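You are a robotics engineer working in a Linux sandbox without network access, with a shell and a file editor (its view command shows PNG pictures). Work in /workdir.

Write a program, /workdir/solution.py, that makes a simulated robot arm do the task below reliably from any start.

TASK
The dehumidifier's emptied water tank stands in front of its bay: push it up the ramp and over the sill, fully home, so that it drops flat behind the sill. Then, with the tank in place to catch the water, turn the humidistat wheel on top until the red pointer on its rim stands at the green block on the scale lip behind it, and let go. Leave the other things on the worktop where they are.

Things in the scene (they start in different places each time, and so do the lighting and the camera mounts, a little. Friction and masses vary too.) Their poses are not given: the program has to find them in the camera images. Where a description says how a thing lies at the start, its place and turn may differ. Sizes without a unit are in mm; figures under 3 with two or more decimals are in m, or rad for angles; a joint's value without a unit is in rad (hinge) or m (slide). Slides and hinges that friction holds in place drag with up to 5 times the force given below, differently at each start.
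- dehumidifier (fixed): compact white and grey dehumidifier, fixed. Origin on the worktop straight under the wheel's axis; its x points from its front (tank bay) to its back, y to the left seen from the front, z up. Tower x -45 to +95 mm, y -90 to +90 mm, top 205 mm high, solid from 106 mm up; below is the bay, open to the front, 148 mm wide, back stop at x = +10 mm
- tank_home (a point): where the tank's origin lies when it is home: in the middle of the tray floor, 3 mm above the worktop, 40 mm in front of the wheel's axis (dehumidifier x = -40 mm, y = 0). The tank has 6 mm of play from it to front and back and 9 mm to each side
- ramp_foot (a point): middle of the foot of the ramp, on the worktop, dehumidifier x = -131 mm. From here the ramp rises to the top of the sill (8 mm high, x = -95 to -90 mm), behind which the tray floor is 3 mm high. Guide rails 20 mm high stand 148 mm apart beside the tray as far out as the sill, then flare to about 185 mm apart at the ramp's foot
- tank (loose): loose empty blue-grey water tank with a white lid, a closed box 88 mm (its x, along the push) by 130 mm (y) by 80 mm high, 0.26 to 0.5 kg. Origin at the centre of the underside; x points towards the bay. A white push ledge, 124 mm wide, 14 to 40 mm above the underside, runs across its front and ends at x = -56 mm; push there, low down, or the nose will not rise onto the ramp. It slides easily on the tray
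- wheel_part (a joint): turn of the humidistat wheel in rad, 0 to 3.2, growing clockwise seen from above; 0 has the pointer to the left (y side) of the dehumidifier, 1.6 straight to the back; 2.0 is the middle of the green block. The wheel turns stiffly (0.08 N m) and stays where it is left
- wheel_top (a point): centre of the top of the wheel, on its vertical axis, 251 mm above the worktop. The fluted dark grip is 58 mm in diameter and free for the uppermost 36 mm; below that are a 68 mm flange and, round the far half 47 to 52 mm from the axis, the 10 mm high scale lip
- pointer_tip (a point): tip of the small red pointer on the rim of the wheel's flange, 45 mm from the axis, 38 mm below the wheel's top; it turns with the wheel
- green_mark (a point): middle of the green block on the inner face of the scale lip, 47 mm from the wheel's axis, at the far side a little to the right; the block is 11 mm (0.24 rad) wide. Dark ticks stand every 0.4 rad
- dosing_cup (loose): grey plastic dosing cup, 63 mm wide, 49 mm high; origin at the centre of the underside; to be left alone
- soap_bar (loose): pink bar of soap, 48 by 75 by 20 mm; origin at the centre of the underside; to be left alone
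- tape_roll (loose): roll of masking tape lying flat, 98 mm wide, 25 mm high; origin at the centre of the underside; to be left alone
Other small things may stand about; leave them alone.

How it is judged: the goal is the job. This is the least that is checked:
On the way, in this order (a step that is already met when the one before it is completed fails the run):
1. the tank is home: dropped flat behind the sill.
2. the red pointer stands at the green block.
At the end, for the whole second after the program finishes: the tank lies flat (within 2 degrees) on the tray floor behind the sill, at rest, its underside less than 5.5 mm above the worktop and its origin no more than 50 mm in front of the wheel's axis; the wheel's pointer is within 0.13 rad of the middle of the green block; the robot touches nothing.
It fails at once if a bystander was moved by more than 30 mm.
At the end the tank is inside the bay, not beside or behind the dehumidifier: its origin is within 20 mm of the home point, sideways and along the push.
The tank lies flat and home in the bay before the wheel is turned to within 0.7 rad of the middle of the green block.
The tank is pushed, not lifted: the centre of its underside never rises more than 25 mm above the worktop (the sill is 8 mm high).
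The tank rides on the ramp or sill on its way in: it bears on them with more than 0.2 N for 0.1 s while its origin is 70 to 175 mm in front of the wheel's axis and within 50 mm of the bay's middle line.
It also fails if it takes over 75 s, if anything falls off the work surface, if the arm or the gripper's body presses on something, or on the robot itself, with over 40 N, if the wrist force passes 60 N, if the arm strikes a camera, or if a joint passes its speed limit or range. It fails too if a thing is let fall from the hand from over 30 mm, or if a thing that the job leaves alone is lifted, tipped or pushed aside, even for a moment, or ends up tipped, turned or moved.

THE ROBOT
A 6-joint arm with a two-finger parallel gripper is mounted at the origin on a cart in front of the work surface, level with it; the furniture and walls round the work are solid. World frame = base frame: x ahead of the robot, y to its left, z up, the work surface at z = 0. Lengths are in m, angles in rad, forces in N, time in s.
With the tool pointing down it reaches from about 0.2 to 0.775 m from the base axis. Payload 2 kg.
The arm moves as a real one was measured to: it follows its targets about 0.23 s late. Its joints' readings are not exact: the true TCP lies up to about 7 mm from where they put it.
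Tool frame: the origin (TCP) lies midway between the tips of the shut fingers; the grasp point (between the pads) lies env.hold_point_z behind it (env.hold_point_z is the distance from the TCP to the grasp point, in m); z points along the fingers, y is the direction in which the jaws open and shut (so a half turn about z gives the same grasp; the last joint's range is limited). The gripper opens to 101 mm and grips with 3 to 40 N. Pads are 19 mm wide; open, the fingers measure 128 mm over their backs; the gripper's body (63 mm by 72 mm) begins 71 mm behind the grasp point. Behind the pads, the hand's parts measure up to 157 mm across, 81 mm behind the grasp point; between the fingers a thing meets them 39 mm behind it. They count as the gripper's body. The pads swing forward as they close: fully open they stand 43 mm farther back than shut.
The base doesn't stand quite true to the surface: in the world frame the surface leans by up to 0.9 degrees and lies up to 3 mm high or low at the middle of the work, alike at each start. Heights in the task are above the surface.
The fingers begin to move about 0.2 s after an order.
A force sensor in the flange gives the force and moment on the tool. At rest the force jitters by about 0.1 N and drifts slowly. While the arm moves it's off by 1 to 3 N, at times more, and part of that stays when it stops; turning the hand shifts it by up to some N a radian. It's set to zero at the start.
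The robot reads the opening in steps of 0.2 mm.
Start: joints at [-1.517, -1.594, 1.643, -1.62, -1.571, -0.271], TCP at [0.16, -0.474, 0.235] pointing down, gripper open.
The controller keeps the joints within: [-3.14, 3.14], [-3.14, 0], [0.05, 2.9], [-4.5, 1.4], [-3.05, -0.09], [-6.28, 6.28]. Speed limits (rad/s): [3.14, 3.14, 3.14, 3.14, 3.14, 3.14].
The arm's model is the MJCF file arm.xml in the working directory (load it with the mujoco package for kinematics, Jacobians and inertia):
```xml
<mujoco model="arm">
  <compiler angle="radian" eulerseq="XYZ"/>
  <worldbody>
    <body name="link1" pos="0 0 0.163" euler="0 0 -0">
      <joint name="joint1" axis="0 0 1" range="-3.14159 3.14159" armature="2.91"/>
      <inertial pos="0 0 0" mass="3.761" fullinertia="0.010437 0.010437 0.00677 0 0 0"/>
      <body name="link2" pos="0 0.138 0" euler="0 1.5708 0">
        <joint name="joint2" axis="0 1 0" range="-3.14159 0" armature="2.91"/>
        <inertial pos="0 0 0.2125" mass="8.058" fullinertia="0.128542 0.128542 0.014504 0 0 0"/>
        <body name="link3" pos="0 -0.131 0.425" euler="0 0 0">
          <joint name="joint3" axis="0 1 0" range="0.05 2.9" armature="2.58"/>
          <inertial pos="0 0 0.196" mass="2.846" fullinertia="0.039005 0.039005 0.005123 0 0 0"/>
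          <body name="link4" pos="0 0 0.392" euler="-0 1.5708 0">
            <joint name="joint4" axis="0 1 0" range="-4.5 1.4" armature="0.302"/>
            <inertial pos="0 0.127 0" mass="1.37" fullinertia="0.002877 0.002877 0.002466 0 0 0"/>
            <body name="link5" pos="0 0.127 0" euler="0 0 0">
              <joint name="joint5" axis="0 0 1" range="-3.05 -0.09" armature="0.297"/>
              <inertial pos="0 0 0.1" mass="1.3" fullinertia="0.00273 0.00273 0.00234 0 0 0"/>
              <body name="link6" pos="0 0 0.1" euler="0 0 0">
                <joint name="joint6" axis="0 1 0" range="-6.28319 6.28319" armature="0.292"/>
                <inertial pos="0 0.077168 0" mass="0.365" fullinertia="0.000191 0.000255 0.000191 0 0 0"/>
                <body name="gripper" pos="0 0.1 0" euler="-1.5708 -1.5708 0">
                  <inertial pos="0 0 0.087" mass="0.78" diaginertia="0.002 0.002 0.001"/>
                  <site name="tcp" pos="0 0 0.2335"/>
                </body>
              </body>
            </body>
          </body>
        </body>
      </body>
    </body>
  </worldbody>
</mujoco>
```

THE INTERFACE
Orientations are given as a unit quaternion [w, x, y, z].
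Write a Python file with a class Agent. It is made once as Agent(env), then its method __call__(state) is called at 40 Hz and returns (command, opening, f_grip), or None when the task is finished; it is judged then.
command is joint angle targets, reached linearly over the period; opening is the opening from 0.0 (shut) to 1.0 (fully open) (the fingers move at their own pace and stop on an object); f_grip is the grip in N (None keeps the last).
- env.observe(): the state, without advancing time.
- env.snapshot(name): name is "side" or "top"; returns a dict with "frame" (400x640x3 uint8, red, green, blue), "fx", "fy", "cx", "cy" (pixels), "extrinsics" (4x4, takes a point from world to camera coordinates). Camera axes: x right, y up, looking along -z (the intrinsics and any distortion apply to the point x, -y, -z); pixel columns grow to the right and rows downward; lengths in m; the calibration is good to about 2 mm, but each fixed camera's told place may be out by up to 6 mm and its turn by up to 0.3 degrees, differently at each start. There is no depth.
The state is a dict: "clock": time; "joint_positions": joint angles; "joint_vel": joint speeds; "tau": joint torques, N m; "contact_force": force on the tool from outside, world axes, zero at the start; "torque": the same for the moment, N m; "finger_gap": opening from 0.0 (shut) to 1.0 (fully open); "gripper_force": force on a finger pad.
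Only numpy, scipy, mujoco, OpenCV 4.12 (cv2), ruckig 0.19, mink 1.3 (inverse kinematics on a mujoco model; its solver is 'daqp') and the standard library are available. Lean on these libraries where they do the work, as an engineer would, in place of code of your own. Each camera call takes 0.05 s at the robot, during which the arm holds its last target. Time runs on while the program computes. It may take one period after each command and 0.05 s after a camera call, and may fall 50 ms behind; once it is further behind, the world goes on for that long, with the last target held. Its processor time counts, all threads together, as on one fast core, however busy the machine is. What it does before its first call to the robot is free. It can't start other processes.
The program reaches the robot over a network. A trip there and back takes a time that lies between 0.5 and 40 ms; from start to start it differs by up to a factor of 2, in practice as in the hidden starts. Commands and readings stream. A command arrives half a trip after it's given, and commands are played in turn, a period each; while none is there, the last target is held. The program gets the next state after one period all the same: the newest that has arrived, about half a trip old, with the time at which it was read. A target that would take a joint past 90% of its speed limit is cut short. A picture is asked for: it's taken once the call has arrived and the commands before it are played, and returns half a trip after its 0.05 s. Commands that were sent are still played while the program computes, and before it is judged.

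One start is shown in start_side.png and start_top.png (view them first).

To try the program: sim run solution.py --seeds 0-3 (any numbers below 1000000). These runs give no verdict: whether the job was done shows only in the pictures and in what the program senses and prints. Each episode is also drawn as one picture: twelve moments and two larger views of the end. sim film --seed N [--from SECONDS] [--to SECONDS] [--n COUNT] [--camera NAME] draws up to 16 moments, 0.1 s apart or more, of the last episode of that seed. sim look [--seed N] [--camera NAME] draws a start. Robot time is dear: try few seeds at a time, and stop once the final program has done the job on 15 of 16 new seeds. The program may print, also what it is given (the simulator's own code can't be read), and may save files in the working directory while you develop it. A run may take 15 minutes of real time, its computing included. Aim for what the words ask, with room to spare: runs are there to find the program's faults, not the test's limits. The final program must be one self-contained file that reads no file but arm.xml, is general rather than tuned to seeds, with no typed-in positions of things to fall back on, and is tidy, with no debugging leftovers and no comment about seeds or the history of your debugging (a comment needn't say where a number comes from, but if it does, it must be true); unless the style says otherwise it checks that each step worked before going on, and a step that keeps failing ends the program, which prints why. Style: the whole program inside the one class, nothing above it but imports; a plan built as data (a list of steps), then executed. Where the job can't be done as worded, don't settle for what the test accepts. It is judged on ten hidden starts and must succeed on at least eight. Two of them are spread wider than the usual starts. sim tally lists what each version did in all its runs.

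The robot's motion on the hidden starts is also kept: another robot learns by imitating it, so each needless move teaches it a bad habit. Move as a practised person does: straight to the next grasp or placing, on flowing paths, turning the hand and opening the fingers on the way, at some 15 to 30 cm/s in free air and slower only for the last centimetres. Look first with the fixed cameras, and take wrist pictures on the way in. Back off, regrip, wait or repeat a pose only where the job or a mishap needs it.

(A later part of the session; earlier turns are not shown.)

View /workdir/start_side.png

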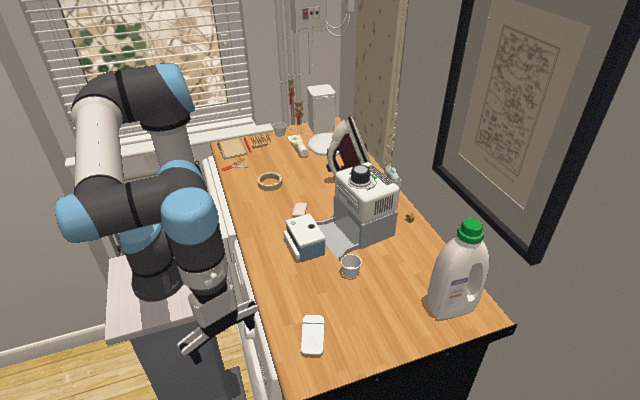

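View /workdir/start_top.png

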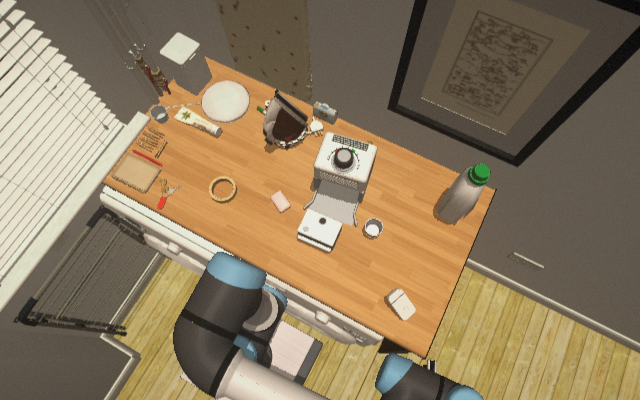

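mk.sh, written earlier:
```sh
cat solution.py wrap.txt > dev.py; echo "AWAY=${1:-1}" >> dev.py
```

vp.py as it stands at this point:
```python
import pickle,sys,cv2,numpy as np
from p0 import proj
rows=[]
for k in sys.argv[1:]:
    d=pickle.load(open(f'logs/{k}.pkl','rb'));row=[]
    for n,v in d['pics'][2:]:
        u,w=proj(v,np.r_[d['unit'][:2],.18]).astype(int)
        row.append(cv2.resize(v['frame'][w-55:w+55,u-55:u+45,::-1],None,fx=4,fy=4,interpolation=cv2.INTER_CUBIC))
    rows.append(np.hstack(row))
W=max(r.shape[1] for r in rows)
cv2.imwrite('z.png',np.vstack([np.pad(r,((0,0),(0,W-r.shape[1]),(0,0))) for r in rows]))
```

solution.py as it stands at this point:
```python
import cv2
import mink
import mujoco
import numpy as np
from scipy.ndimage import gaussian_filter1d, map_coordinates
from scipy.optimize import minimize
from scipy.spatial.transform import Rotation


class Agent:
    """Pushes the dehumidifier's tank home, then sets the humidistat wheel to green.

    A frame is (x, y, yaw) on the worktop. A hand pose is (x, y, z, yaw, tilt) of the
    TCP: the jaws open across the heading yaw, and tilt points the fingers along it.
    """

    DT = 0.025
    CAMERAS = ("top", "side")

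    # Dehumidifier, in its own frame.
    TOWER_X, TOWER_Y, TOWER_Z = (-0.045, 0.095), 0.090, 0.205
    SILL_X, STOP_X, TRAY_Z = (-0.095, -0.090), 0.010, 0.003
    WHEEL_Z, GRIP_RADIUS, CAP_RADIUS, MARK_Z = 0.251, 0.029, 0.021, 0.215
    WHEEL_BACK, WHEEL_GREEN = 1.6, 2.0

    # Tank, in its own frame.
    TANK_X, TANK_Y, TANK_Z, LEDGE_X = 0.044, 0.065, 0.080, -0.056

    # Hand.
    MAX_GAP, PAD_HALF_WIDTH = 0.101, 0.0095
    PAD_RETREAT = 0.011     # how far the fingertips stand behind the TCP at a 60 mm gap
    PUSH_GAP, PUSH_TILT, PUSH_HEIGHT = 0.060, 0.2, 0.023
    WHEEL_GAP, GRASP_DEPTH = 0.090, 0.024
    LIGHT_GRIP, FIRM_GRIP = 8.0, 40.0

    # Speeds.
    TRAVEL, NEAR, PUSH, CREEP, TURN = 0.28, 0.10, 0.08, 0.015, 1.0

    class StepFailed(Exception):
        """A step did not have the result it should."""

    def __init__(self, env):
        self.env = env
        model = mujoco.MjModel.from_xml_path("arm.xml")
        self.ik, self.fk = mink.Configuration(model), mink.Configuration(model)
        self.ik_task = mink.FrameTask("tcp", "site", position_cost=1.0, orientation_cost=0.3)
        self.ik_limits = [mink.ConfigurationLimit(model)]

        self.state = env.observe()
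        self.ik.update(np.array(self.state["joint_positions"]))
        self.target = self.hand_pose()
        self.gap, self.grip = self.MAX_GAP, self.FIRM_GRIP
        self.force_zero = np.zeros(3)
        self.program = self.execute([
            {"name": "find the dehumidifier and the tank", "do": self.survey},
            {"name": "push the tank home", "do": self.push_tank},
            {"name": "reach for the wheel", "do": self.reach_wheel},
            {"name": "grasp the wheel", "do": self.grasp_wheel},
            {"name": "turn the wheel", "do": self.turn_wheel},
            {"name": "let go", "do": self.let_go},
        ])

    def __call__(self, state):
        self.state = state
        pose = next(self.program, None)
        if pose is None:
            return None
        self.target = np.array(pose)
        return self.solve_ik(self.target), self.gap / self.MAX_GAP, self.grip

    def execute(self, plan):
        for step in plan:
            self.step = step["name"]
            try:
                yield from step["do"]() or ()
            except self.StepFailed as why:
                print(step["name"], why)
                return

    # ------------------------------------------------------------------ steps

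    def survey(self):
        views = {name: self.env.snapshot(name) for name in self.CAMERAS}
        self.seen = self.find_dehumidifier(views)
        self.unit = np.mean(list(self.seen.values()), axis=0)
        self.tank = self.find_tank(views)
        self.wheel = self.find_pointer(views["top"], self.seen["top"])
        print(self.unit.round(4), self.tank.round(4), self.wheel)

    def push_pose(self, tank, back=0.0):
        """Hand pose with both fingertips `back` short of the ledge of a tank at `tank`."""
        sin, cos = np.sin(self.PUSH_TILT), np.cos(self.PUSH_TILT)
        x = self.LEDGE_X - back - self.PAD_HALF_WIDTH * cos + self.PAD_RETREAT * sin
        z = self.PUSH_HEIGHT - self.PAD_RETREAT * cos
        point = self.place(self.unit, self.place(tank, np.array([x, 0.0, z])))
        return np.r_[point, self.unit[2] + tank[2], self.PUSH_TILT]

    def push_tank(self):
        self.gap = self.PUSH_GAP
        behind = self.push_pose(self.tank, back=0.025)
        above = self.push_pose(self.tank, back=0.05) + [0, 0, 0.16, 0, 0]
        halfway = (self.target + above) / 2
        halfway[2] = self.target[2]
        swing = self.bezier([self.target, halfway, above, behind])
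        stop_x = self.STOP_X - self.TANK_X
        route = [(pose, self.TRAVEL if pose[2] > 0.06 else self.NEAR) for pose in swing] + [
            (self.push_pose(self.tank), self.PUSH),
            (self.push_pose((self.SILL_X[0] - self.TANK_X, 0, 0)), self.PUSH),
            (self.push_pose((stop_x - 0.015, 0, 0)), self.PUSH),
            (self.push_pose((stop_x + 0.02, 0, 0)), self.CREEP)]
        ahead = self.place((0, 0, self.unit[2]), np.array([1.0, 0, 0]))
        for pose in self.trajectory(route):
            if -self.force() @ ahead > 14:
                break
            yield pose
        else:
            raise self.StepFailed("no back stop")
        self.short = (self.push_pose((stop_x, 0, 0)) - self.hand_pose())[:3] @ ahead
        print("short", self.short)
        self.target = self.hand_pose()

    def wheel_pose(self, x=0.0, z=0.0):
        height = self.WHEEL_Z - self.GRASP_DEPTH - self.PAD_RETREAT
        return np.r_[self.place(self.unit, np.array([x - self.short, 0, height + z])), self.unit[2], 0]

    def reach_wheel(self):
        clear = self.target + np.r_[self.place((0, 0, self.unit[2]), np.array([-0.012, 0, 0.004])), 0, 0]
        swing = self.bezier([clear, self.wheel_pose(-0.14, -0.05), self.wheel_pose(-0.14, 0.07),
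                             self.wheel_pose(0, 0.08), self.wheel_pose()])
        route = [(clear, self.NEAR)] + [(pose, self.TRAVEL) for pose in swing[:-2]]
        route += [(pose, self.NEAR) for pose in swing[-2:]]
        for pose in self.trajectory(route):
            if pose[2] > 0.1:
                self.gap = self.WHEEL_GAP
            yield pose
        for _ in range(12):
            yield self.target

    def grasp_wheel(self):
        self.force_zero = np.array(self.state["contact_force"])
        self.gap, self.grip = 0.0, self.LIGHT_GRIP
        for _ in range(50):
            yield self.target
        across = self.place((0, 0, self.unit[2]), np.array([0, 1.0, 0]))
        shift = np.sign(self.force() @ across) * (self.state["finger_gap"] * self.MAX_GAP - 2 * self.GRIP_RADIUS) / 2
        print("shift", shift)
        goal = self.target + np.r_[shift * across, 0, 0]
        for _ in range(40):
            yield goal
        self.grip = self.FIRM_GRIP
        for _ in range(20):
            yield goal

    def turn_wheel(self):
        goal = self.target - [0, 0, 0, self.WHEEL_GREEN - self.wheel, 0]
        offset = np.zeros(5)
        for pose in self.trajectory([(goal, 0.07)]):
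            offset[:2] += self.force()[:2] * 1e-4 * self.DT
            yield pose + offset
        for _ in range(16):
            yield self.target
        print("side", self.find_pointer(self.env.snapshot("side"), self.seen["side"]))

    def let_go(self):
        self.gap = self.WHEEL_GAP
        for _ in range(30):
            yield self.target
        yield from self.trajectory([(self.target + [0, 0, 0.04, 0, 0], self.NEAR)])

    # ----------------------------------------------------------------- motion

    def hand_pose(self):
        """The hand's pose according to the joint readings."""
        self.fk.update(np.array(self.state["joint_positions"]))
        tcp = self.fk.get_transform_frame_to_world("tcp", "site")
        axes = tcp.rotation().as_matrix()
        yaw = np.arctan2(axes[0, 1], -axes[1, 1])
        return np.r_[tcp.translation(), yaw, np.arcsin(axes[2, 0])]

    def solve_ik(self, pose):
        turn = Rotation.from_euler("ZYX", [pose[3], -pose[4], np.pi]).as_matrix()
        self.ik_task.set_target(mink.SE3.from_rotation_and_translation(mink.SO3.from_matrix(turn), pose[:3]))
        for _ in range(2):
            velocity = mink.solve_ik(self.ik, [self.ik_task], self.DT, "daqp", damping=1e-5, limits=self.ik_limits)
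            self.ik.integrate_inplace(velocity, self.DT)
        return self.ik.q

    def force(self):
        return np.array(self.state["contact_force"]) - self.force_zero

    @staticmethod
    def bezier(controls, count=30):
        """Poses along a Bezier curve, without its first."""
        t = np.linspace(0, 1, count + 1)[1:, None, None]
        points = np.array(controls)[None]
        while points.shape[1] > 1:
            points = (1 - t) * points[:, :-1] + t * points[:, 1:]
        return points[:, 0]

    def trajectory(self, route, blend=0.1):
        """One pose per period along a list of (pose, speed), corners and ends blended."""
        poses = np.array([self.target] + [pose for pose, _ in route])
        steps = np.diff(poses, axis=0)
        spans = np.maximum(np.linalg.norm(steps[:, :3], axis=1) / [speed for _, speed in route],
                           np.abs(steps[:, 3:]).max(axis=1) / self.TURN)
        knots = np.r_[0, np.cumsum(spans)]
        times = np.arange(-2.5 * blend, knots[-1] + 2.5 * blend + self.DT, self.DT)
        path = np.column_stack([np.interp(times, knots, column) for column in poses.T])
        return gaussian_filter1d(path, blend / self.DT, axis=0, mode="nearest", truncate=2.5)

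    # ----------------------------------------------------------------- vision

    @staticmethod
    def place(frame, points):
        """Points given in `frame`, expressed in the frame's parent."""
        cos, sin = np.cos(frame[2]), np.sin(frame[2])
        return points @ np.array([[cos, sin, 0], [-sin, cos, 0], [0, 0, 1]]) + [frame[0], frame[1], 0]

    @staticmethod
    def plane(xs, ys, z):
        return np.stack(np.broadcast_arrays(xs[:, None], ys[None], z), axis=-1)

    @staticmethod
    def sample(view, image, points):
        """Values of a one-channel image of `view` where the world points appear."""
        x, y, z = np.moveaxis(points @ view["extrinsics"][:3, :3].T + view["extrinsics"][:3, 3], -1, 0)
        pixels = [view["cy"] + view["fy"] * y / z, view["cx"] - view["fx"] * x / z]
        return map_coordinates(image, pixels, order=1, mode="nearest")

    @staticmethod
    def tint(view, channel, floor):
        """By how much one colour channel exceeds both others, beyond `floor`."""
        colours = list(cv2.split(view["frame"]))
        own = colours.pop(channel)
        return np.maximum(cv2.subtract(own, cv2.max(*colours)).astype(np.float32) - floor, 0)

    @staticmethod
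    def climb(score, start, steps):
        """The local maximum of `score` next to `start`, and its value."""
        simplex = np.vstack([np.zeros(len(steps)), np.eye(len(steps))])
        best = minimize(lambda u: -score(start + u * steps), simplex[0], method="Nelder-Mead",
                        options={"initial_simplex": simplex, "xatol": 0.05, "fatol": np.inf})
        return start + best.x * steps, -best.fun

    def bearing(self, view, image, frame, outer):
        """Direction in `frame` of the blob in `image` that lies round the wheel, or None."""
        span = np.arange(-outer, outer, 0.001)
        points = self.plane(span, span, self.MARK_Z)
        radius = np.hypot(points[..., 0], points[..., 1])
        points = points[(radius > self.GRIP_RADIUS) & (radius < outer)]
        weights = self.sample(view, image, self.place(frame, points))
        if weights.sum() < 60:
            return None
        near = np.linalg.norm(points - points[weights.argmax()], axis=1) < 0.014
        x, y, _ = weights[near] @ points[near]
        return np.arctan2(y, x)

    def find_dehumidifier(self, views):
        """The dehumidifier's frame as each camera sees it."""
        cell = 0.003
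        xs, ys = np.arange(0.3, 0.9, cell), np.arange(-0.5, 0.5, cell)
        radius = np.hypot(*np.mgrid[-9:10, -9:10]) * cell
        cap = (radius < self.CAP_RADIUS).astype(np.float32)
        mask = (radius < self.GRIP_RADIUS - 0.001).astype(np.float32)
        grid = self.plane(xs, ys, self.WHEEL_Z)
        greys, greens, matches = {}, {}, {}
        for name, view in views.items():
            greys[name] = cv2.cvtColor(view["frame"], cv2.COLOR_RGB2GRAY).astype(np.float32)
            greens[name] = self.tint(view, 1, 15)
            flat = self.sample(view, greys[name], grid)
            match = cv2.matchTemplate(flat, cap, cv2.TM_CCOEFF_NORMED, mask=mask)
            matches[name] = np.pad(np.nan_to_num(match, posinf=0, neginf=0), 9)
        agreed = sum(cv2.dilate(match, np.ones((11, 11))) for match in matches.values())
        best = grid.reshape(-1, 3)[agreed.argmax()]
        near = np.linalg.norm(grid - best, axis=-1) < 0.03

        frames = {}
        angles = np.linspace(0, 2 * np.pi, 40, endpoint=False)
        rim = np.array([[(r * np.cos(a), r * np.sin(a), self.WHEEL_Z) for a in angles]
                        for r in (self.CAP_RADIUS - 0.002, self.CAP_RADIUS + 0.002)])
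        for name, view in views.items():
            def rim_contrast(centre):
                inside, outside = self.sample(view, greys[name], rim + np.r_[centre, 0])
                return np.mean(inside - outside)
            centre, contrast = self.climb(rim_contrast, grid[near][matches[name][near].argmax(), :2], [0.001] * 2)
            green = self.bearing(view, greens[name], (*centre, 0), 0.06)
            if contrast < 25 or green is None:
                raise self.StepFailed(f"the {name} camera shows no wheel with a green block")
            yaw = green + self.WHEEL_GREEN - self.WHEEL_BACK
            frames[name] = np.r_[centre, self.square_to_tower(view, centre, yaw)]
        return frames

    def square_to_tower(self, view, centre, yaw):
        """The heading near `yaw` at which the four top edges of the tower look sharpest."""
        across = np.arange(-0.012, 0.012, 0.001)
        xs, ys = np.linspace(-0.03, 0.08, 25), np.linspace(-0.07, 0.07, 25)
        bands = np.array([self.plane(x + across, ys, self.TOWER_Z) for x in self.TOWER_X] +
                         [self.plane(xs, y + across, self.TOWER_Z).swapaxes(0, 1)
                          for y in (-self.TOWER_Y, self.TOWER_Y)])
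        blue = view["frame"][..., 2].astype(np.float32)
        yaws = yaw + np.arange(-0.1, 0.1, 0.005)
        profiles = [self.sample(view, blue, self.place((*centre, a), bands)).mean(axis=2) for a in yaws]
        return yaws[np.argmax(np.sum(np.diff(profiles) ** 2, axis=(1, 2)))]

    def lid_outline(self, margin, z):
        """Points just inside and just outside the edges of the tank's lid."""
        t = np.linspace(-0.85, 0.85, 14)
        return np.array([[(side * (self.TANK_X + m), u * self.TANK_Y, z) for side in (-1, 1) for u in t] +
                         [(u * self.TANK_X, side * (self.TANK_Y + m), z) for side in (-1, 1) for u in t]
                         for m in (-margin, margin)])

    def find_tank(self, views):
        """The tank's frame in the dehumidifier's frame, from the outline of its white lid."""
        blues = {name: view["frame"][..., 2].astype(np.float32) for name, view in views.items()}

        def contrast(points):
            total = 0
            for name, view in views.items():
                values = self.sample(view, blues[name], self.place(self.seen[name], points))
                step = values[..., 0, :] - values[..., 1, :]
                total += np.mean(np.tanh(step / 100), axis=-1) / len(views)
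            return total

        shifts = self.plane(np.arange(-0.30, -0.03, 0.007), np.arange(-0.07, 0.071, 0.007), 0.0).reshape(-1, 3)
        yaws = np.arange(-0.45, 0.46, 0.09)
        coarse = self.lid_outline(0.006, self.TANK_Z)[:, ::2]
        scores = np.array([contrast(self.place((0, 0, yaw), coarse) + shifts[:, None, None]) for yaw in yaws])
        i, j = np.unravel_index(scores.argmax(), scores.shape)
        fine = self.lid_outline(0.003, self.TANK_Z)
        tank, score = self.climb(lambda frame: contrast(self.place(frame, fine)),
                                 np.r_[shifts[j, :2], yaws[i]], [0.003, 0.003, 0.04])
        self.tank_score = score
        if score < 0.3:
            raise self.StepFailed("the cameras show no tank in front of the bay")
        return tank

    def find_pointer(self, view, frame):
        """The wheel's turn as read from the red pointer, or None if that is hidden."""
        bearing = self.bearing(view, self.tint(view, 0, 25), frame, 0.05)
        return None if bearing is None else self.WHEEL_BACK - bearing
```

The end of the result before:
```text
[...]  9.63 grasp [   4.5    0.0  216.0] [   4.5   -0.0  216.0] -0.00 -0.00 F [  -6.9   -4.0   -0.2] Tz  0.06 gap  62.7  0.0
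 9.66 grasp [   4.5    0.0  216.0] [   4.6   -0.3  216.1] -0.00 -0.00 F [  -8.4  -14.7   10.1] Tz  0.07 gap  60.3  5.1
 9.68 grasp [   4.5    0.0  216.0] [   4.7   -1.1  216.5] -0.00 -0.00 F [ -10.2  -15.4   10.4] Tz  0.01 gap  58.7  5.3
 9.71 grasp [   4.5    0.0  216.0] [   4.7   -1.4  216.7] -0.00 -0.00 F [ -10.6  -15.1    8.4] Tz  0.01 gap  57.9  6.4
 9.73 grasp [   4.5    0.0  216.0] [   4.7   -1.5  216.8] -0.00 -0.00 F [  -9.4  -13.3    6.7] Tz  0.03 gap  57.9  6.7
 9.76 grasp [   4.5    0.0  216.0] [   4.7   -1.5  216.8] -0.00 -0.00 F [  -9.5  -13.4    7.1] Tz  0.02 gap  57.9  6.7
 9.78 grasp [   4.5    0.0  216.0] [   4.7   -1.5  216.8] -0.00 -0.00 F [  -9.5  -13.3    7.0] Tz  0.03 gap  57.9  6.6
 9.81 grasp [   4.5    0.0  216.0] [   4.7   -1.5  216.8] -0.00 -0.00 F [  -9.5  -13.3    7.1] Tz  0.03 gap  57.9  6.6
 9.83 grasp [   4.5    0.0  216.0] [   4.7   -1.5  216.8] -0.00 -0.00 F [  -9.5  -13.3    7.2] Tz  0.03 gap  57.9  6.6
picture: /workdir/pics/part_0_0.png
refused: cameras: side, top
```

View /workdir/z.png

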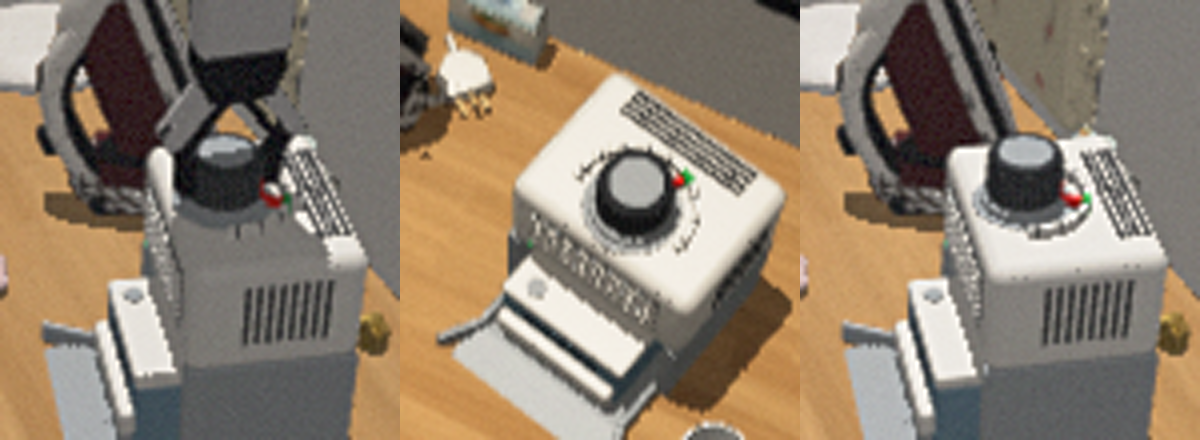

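```bash
cd /workdir; cat solution.py > probe.py; cat >> probe.py <<'E'

Base=Agent
class Agent(Base):
    def execute(s,plan):
        s.survey(); s.gap=.06
        def touch(p,depth,name):
            yield from s.trajectory([(p+[0,0,.08,0,0],.35),(p,.1)])
            for _ in range(12): yield s.target
            s.force_zero=np.array(s.state['contact_force'])
            for q in s.trajectory([(p-[0,0,depth,0,0],.012)]):
                if s.force()[2]>3: break
                yield q
            h=s.hand_pose(); print(name,'TCP z',round(h[2]*1000,1),'bias',s.force_zero.round(1)); s.target=h
        p=s.push_pose(s.tank,.04); p[2]=.006
        yield from touch(p,.035,'table')
        s.short=0
        yield from s.trajectory([(p+[0,0,.29,0,0],.35)])
        s.gap=0
        p=s.wheel_pose(); p[2]=.266
        yield from s.trajectory([(p+[-.05,0,.04,0,0],.35)])
        yield from s.trajectory([(p,.15)])
        for _ in range(12): yield s.target
        s.force_zero=np.array(s.state['contact_force'])
        for q in s.trajectory([(p-[0,0,.035,0,0],.012)]):
            if s.force()[2]>3: break
            yield q
        h=s.hand_pose(); print('knob TCP z',round(h[2]*1000,1)); s.target=h
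        yield from s.trajectory([(p,.1)])
E
sim run probe.py --seeds 1-3
```

```text
seed 1: ran (12.01 s, 0.08 s of it while the program computed)
  peaks (forces smoothed over 0.04 s; joint_speed as a share of its limit): {'wrist_N': 26.84, 'joint_speed': 0.35}
  printed:
    [ 0.6312 -0.0598  0.2025] [-0.1942 -0.0033 -0.0245] 0.5276364947745704
    table TCP z -7.5 bias [1.1 7.  1.1]
    knob TCP z 256.3
seed 2: ran (12.38 s, 0.07 s of it while the program computed)
  peaks (forces smoothed over 0.04 s; joint_speed as a share of its limit): {'wrist_N': 35.8, 'joint_speed': 0.39}
  printed:
    [ 0.6392 -0.001  -0.1805] [-0.1919  0.004  -0.1218] 0.3249070254300237
    table TCP z -8.4 bias [0.6 1.  0.9]
    knob TCP z 256.1
seed 3: ran (11.64 s, 0.07 s of it while the program computed)
  peaks (forces smoothed over 0.04 s; joint_speed as a share of its limit): {'wrist_N': 24.12, 'joint_speed': 0.36}
  printed:
    [ 0.6426 -0.2232  0.0416] [-0.1967 -0.0035 -0.0919] 0.675509878230627
    table TCP z -6.9 bias [-1.3 -0.3 -0.5]
    knob TCP z 257.3
seed 1 drawn, picture: /workdir/pics/film_16_1.png
seed 2 drawn, picture: /workdir/pics/film_16_2.png
seed 3 drawn, picture: /workdir/pics/film_16_3.png
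3 run
```

```bash
cd /workdir; python - <<'E'
s=open('solution.py').read()
vision=s[s.index("    # ----------------------------------------------------------------- vision"):]
head='''import cv2
import mink
import mujoco
import numpy as np
from scipy.ndimage import gaussian_filter1d, map_coordinates
from scipy.optimize import minimize
from scipy.spatial.transform import Rotation


class Agent:
    """Pushes the dehumidifier's tank home, then sets the humidistat wheel to green.

    A frame is (x, y, yaw) on the worktop. A hand pose is (x, y, z, yaw, tilt) of the
    TCP: the jaws open across the heading yaw, and tilt points the fingers along it.
    """

    DT = 0.025
    CAMERAS = ("top", "side")
    TRIES = 3

    # Dehumidifier, in its own frame.
    TOWER_X, TOWER_Y, TOWER_Z = (-0.045, 0.095), 0.090, 0.205
    SILL_X, STOP_X, TRAY_Z = (-0.095, -0.090), 0.010, 0.003
    WHEEL_Z, GRIP_RADIUS, CAP_RADIUS = 0.251, 0.029, 0.021
    GREEN_Z, POINTER_Z = 0.215, 0.213
    WHEEL_BACK, WHEEL_GREEN = 1.6, 2.0

    # Tank, in its own frame.
    TANK_X, TANK_Y, TANK_Z, LEDGE_X = 0.044, 0.065, 0.080, -0.056

    # Hand.
    MAX_GAP, PUSH_GAP, WHEEL_GAP = 0.101, 0.060, 0.090
    PAD_EDGE = 0.0095       # from the middle of a fingertip to the edge that pushes
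    PAD_RETREAT = 0.011     # how far the fingertips stand behind the TCP at a 60 mm gap
    PUSH_TILT, PUSH_HEIGHT, GRASP_DEPTH = 0.2, 0.025, 0.020
    LIGHT_GRIP, FIRM_GRIP = 14.0, 40.0

    # Speeds in m/s, the last in rad/s.
    TRAVEL, NEAR, PUSH, CREEP, TURN = 0.28, 0.12, 0.09, 0.022, 1.1

    class StepFailed(Exception):
        """A step did not have the result it should."""

    def __init__(self, env):
        self.env = env
        model = mujoco.MjModel.from_xml_path("arm.xml")
        self.ik, self.fk = mink.Configuration(model), mink.Configuration(model)
        self.ik_task = mink.FrameTask("tcp", "site", position_cost=1.0, orientation_cost=0.3)
        self.ik_limits = [mink.ConfigurationLimit(model)]

        self.state = env.observe()
        self.ik.update(np.array(self.state["joint_positions"]))
        self.lookout = self.target = self.hand_pose()
        self.gap, self.grip = self.MAX_GAP, self.FIRM_GRIP
        self.force_zero = np.zeros(3)
        self.program = self.execute(self.plan())

    def __call__(self, state):
        self.state = state
        pose = next(self.program, None)
        if pose is None:
            return None
        self.target = np.array(pose)
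        return self.solve_ik(self.target), self.gap / self.MAX_GAP, self.grip

    # ------------------------------------------------------------------- plan

    def plan(self):
        """The steps. After one fails, `recover` runs and the plan goes on from `resume`."""
        return [
            {"name": "survey", "do": self.survey, "check": None,
             "recover": None, "resume": "survey"},
            {"name": "push tank", "do": self.push_tank, "check": self.check_back_stop,
             "recover": self.withdraw, "resume": "survey"},
            {"name": "reach wheel", "do": self.reach_wheel, "check": self.check_tank_home,
             "recover": self.withdraw, "resume": "survey"},
            {"name": "grasp wheel", "do": self.grasp_wheel, "check": self.check_grasp,
             "recover": self.open_hand, "resume": "grasp wheel"},
            {"name": "turn wheel", "do": self.turn_wheel, "check": self.check_pointer,
             "recover": None, "resume": "turn wheel"},
            {"name": "let go", "do": self.let_go, "check": self.check_released,
             "recover": self.lower_hand, "resume": "grasp wheel"},
        ]

    def execute(self, plan):
        """Runs the plan, yielding one hand pose per period."""
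        names = [step["name"] for step in plan]
        failures = dict.fromkeys(names, 0)
        index = 0
        while index < len(plan):
            step = plan[index]
            try:
                yield from step["do"]() or ()
                if step["check"]:
                    step["check"]()
                index += 1
            except self.StepFailed as why:
                failures[step["name"]] += 1
                print(f"Step '{step['name']}' failed: {why}.")
                if failures[step["name"]] == self.TRIES:
                    print(f"Giving up after {self.TRIES} tries.")
                    yield from self.open_hand()
                    return
                if step["recover"]:
                    yield from step["recover"]()
                index = names.index(step["resume"])
        print("The tank is home and the pointer stands at the green block.")

    # ------------------------------------------------------------------ steps

    def survey(self):
        """Finds the dehumidifier, the tank and the pointer with both cameras."""
        views = {name: self.env.snapshot(name) for name in self.CAMERAS}
        self.seen = self.find_dehumidifier(views)
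        self.unit = np.mean(list(self.seen.values()), axis=0)
        self.ahead = np.array([np.cos(self.unit[2]), np.sin(self.unit[2]), 0, 0, 0])
        self.tank = self.find_tank(views)
        self.wheel = self.find_pointer(views["top"], self.seen["top"])
        if self.wheel is None:
            # An unseen pointer is behind the grip; the check of the turn corrects this estimate.
            x, y = self.unit[:2] - np.linalg.inv(views["top"]["extrinsics"])[:2, 3]
            self.wheel = self.WHEEL_BACK - (np.arctan2(y, x) - self.unit[2])

    def push_tank(self):
        """Swings down behind the tank and steers it in with two fingertips until it stops."""
        self.gap = self.PUSH_GAP
        behind = self.push_pose(self.tank, back=0.025)
        above = self.push_pose(self.tank, back=0.05) + [0, 0, 0.16, 0, 0]
        halfway = (self.target + above) / 2
        halfway[2] = self.target[2]
        swing = self.bezier([self.target, halfway, above, behind])
        route = [(pose, self.TRAVEL if pose[2] > 0.05 else self.NEAR) for pose in swing]

        stop_x = self.STOP_X - self.TANK_X
        stations = [(self.SILL_X[0] - self.TANK_X, self.PUSH), (stop_x - 0.012, self.PUSH),
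                    (stop_x + 0.02, self.CREEP)]
        route += [(self.push_pose(self.tank), self.PUSH)]
        route += [(self.push_pose((x, 0, 0)), speed) for x, speed in stations if x > self.tank[0]]

        for pose in self.trajectory(route):
            hand = self.hand_pose()
            self.to_stop = (self.push_pose((stop_x, 0, 0)) - hand) @ self.ahead
            if hand[2] > behind[2] + 0.005:
                self.watch_free_air()
            elif np.linalg.norm(self.force()) > (9 if self.to_stop < 0.018 else 22):
                self.target = hand
                return
            yield pose
        raise self.StepFailed("the tank met no back stop")

    def reach_wheel(self):
        """Rises in front of the tower and comes down round the wheel, opening on the way."""
        clear = self.target - 0.012 * self.ahead + [0, 0, 0.004, 0, 0]
        swing = self.bezier([clear, self.wheel_pose(-0.14, -0.05), self.wheel_pose(-0.14, 0.07),
                             self.wheel_pose(0, 0.07), self.wheel_pose()])
        route = [(clear, self.NEAR)] + [(pose, self.TRAVEL) for pose in swing[:-2]]
        route += [(pose, self.NEAR) for pose in swing[-2:]]
        for pose in self.trajectory(route):
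            if pose[2] > self.TANK_Z:
                self.gap = self.WHEEL_GAP
                self.watch_free_air()
            yield pose

    def grasp_wheel(self):
        """Closes lightly, lets the wheel centre the hand, then grips firmly."""
        self.gap, self.grip = 0.0, self.LIGHT_GRIP
        held = 0
        for _ in range(round(3 / self.DT)):
            if self.state["gripper_force"] < 2:
                yield self.target
                continue
            held += self.wheel_in_hand()
            if held > 4:
                self.grip = self.FIRM_GRIP
            if held > 10:
                return
            yield self.floating(self.target)

    def turn_wheel(self):
        """Turns the hand about its own axis, which is left to follow the wheel's."""
        self.grip = self.FIRM_GRIP
        goal = self.target - [0, 0, 0, self.WHEEL_GREEN - self.wheel, 0]
        for pose in self.trajectory([(goal, self.NEAR)]):
            yield self.floating(pose)
        for _ in range(round(0.5 / self.DT)):
            if abs(self.hand_pose()[3] - goal[3]) < 0.02:
                break
            yield self.floating(goal)
        self.wheel = self.WHEEL_GREEN

    def let_go(self):
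        self.gap = self.WHEEL_GAP
        self.held_at = self.target
        yield from [self.target] * 4
        yield from self.trajectory([(self.target + [0, 0, 0.05, 0, 0], 0.2)])

    # ----------------------------------------------------------------- checks

    def check_back_stop(self):
        if self.to_stop > 0.018:
            raise self.StepFailed(f"the tank stuck {self.to_stop * 1000:.0f} mm short of the back stop")

    def check_tank_home(self):
        self.env.snapshot("top"); self.env.snapshot("side")

    def check_grasp(self):
        if not self.wheel_in_hand():
            raise self.StepFailed("the fingers did not close on the wheel")

    def check_pointer(self, tolerance=0.3):
        wheel = self.find_pointer(self.env.snapshot("side"), self.seen["side"])
        print("side", wheel)
        if wheel is None:
            raise self.StepFailed("the pointer is not in sight")
        if abs(wheel - self.WHEEL_GREEN) > tolerance:
            self.wheel = wheel
            raise self.StepFailed(f"the pointer is {wheel - self.WHEEL_GREEN:+.2f} rad from the green block")

    def check_released(self):
        if self.state["gripper_force"] > 1:
            raise self.StepFailed("the fingers still touch the wheel")
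        self.check_pointer()

    def wheel_in_hand(self):
        return abs(self.state["finger_gap"] * self.MAX_GAP - 2 * self.GRIP_RADIUS) < 0.003

    def watch_free_air(self):
        """Stops at a knock; otherwise lets the force's zero follow the sensor's drift."""
        if np.linalg.norm(self.force()) > 18:
            self.target = self.hand_pose()
            raise self.StepFailed("the hand ran into something")
        self.force_zero += 0.15 * self.force()

    # ------------------------------------------------------------- recoveries

    def withdraw(self):
        """Backs away from the dehumidifier to where both cameras have a clear view."""
        rise = [0, 0, 0.04 if self.target[2] > self.TANK_Z else 0.005, 0, 0]
        clear = self.target - 0.02 * self.ahead + rise
        above = clear - 0.03 * self.ahead
        above[2] = max(clear[2], self.lookout[2])
        yield from self.trajectory([(clear, self.NEAR), (above, self.TRAVEL), (self.lookout, self.TRAVEL)])
        self.force_zero = np.zeros(3)

    def open_hand(self):
        self.gap = max(self.gap, self.WHEEL_GAP)
        yield from [self.target] * round(0.6 / self.DT)

    def lower_hand(self):
        yield from self.trajectory([(self.held_at, self.NEAR)])

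    # ----------------------------------------------------------------- motion

    def push_pose(self, tank, back=0.0):
        """Hand pose with both fingertips `back` short of the ledge of a tank at `tank`."""
        sin, cos = np.sin(self.PUSH_TILT), np.cos(self.PUSH_TILT)
        x = self.LEDGE_X - back - self.PAD_EDGE * cos + self.PAD_RETREAT * sin
        z = self.PUSH_HEIGHT - self.PAD_RETREAT * cos
        point = self.place(self.unit, self.place(tank, np.array([x, 0.0, z])))
        return np.r_[point, self.unit[2] + tank[2], self.PUSH_TILT]

    def wheel_pose(self, x=0.0, z=0.0):
        """Hand pose (x, z) off the grasp, corrected by where the back stop was felt."""
        height = self.WHEEL_Z - self.GRASP_DEPTH - self.PAD_RETREAT
        point = self.place(self.unit, np.array([x - self.to_stop, 0, height + z]))
        return np.r_[point, self.unit[2], 0]

    def floating(self, pose):
        """`pose` moved to where the hand has been pushed, so that side loads die away."""
        return np.r_[self.hand_pose()[:2], pose[2:]]

'''
motion=s[s.index("    def hand_pose"):s.index("    # ----------------------------------------------------------------- vision")]
vision=vision.replace("def bearing(self, view, image, frame, outer):","def bearing(self, view, image, frame, outer, z):").replace("self.plane(span, span, self.MARK_Z)","self.plane(span, span, z)").replace("(*centre, 0), 0.06)","(*centre, 0), 0.06, self.GREEN_Z)").replace("frame, 0.05)","frame, 0.05, self.POINTER_Z)")
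open('solution.py','w').write(head+motion+vision)
w=open('wrap.txt').read()
w=w.replace("    def __call__(s, st):","""    def plan(s):
        p = Base.plan(s)
        def named(st):
            f = st['do']
            def g():
                s.step = st['name']; return f()
            return g
        for st in p: st['do'] = named(st)
        return p
    def __call__(s, st):""").replace("print('done at', round(st['clock'], 2))","print('done at', round(st['clock'], 2), 'unit', s.unit.round(3), 'tank', s.tank.round(3), 'to_stop', round(s.to_stop,4))")
open('wrap.txt','w').write(w)
E
cat > sm.py <<'E'
import pickle,sys,numpy as np
np.set_printoptions(suppress=True,linewidth=200,formatter={'float':lambda x:f'{x:5.1f}'})
for k in sys.argv[1:]:
    d=pickle.load(open(f'logs/{k}.pkl','rb'));u=d['unit'];c,s=np.cos(u[2]),np.sin(u[2]);R=np.array([[c,s,0],[-s,c,0],[0,0,1]]);L=d['log']
    P=lambda l:R@(l[3][:3]-[u[0],u[1],0])*1000
    by=lambda n:[l for l in L if l[1].startswith(n)]
    p=by('push');low=[l for l in p if l[3][2]<.019];f0=np.mean([l[4] for l in p if .019<l[3][2]<.04],0)
    fp=max(np.linalg.norm(l[4]-f0) for l in low if P(l)[0]<-115);fs=max(np.linalg.norm(l[4]-f0) for l in by('reach')[:12])
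    g,t,e=by('grasp'),by('turn'),by('let');fg=g[3][4];fe=L[-1][4]
    a,b=P(t[0]),P(t[-1]);dth=t[-1][3][3]-t[0][3][3];z=complex(*(b-a)[:2])/(np.exp(1j*dth)-1)
    print(k,f'push {fp:4.1f} stop {fs:4.1f} at {P(p[-1])[0]:6.1f} | grasp {len(g)*.025:.2f}s F {max(np.linalg.norm(l[4]-fg) for l in g):4.1f} at',a,f'ex {z.real:4.1f} ey {z.imag:4.1f} turn {dth:.2f} rawF {max(np.linalg.norm(l[4]) for l in t):4.1f} endF',R@(t[-1][4]-fe),f'Tz {max(l[5][2] for l in t):.2f} bias',fg,f'q3min {min(l[8][2] for l in L):.2f}')
E
sh mk.sh; sim run dev.py --seeds 1-6 | grep -v drawn; python sm.py 1 2 3 4 5 6; python vp.py 1 2 3 4
```

View /workdir/z.png

```text
seed 1: ran (14.82 s, 0.08 s of it while the program computed)
  peaks (forces smoothed over 0.04 s; joint_speed as a share of its limit): {'wrist_N': 28.13, 'joint_speed': 0.35}
  printed:
    side 1.9702571389808083
    side 1.9830206425794332
    The tank is home and the pointer stands at the green block.
    done at 11.09 unit [ 0.631 -0.06   0.203] tank [-0.194 -0.003 -0.024] to_stop -0.0041
    final top 1.9871236924519726
    final side 1.9859001460384986
    log 2
seed 2: ran (15.95 s, 0.07 s of it while the program computed)
  peaks (forces smoothed over 0.04 s; joint_speed as a share of its limit): {'wrist_N': 39.48, 'joint_speed': 0.47}
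  printed:
    side 2.006330794643619
    side 1.9739989107437268
    The tank is home and the pointer stands at the green block.
    done at 12.14 unit [ 0.639 -0.001 -0.18 ] tank [-0.192  0.004 -0.122] to_stop -0.0012
    final top 1.9550387129705664
    final side 1.9794098559820443
    log 4
seed 3: ran (14.06 s, 0.07 s of it while the program computed)
  peaks (forces smoothed over 0.04 s; joint_speed as a share of its limit): {'wrist_N': 17.94, 'joint_speed': 0.35}
  printed:
    side 1.9978831090278344
    side 2.027737154372769
    The tank is home and the pointer stands at the green block.
    done at 10.55 unit [ 0.643 -0.223  0.042] tank [-0.197 -0.003 -0.092] to_stop -0.0011
    final top 1.9902572922434052
    final side 1.9650078437704852
    log 1
seed 4: ran (15.29 s, 0.07 s of it while the program computed)
  peaks (forces smoothed over 0.04 s; joint_speed as a share of its limit): {'wrist_N': 22.99, 'joint_speed': 0.36}
  printed:
    side 1.9677333608143739
    side 1.9805695836029311
    The tank is home and the pointer stands at the green block.
    done at 11.46 unit [ 0.696 -0.069 -0.187] tank [-0.19  -0.006 -0.066] to_stop -0.0096
    final top 1.9941486511659
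    final side 1.9810889121911126
    log 3
seed 5: ran (15.61 s, 0.07 s of it while the program computed)
  peaks (forces smoothed over 0.04 s; joint_speed as a share of its limit): {'wrist_N': 34.27, 'joint_speed': 0.49}
  printed:
    side 1.9615384309064077
    side 1.9347657289718503
    The tank is home and the pointer stands at the green block.
    done at 11.83 unit [ 0.68  -0.076 -0.091] tank [-0.196 -0.005 -0.107] to_stop -0.0058
    final top 1.9659918243141925
    final side 1.9481590312789339
    log 6
seed 6: ran (14.56 s, 0.07 s of it while the program computed)
  peaks (forces smoothed over 0.04 s; joint_speed as a share of its limit): {'wrist_N': 32.6, 'joint_speed': 0.36}
  printed:
    side 1.9350298753195925
    side 1.9494108333244236
    The tank is home and the pointer stands at the green block.
    done at 10.93 unit [ 0.658 -0.142 -0.055] tank [-0.188  0.001 -0.042] to_stop -0.0002
    final top 1.9939255193436245
    final side 1.9578304659338275
    log 5
6 run
1 push  6.4 stop 20.1 at  -96.3 | grasp 0.73s F  8.9 at [  1.2   0.6 220.5] ex  2.0 ey  0.3 turn -1.28 rawF 10.7 endF [ -8.6  -0.5   4.5] Tz 0.30 bias [ -1.9  -0.7  -1.2] q3min 1.02
2 push  2.6 stop 21.5 at  -93.3 | grasp 0.70s F 26.6 at [  4.4  -3.5 222.1] ex  2.3 ey  0.3 turn -1.43 rawF 28.4 endF [-12.8   3.5  22.9] Tz 0.24 bias [  0.8   7.2   0.2] q3min 1.18
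3 push  3.0 stop 24.5 at  -87.8 | grasp 0.73s F  5.4 at [  9.6  -0.3 220.5] ex  3.3 ey  0.3 turn -1.18 rawF 13.5 endF [-10.7  -3.3   3.4] Tz 0.25 bias [  4.1  -1.2  -0.5] q3min 0.91
4 push  5.1 stop 26.2 at  -96.2 | grasp 1.15s F 26.0 at [  3.6  -9.3 222.1] ex  5.7 ey  0.5 turn -1.64 rawF 40.4 endF [-21.1  -2.8  24.5] Tz 0.42 bias [ -0.4   1.2   0.6] q3min 1.19
5 push  2.6 stop 26.2 at  -97.2 | grasp 0.85s F 25.2 at [  1.0  -6.4 222.5] ex  3.8 ey  0.4 turn -1.33 rawF 33.7 endF [-17.4   2.5  23.7] Tz 0.51 bias [ -5.5  -0.4   0.8] q3min 1.05
6 push  3.2 stop 23.5 at  -91.6 | grasp 0.73s F 26.2 at [  6.4  -4.9 222.5] ex  3.6 ey  0.4 turn -1.82 rawF 33.8 endF [-18.5   1.2  24.0] Tz 0.38 bias [ -1.8  -3.3   0.2] q3min 0.99
```

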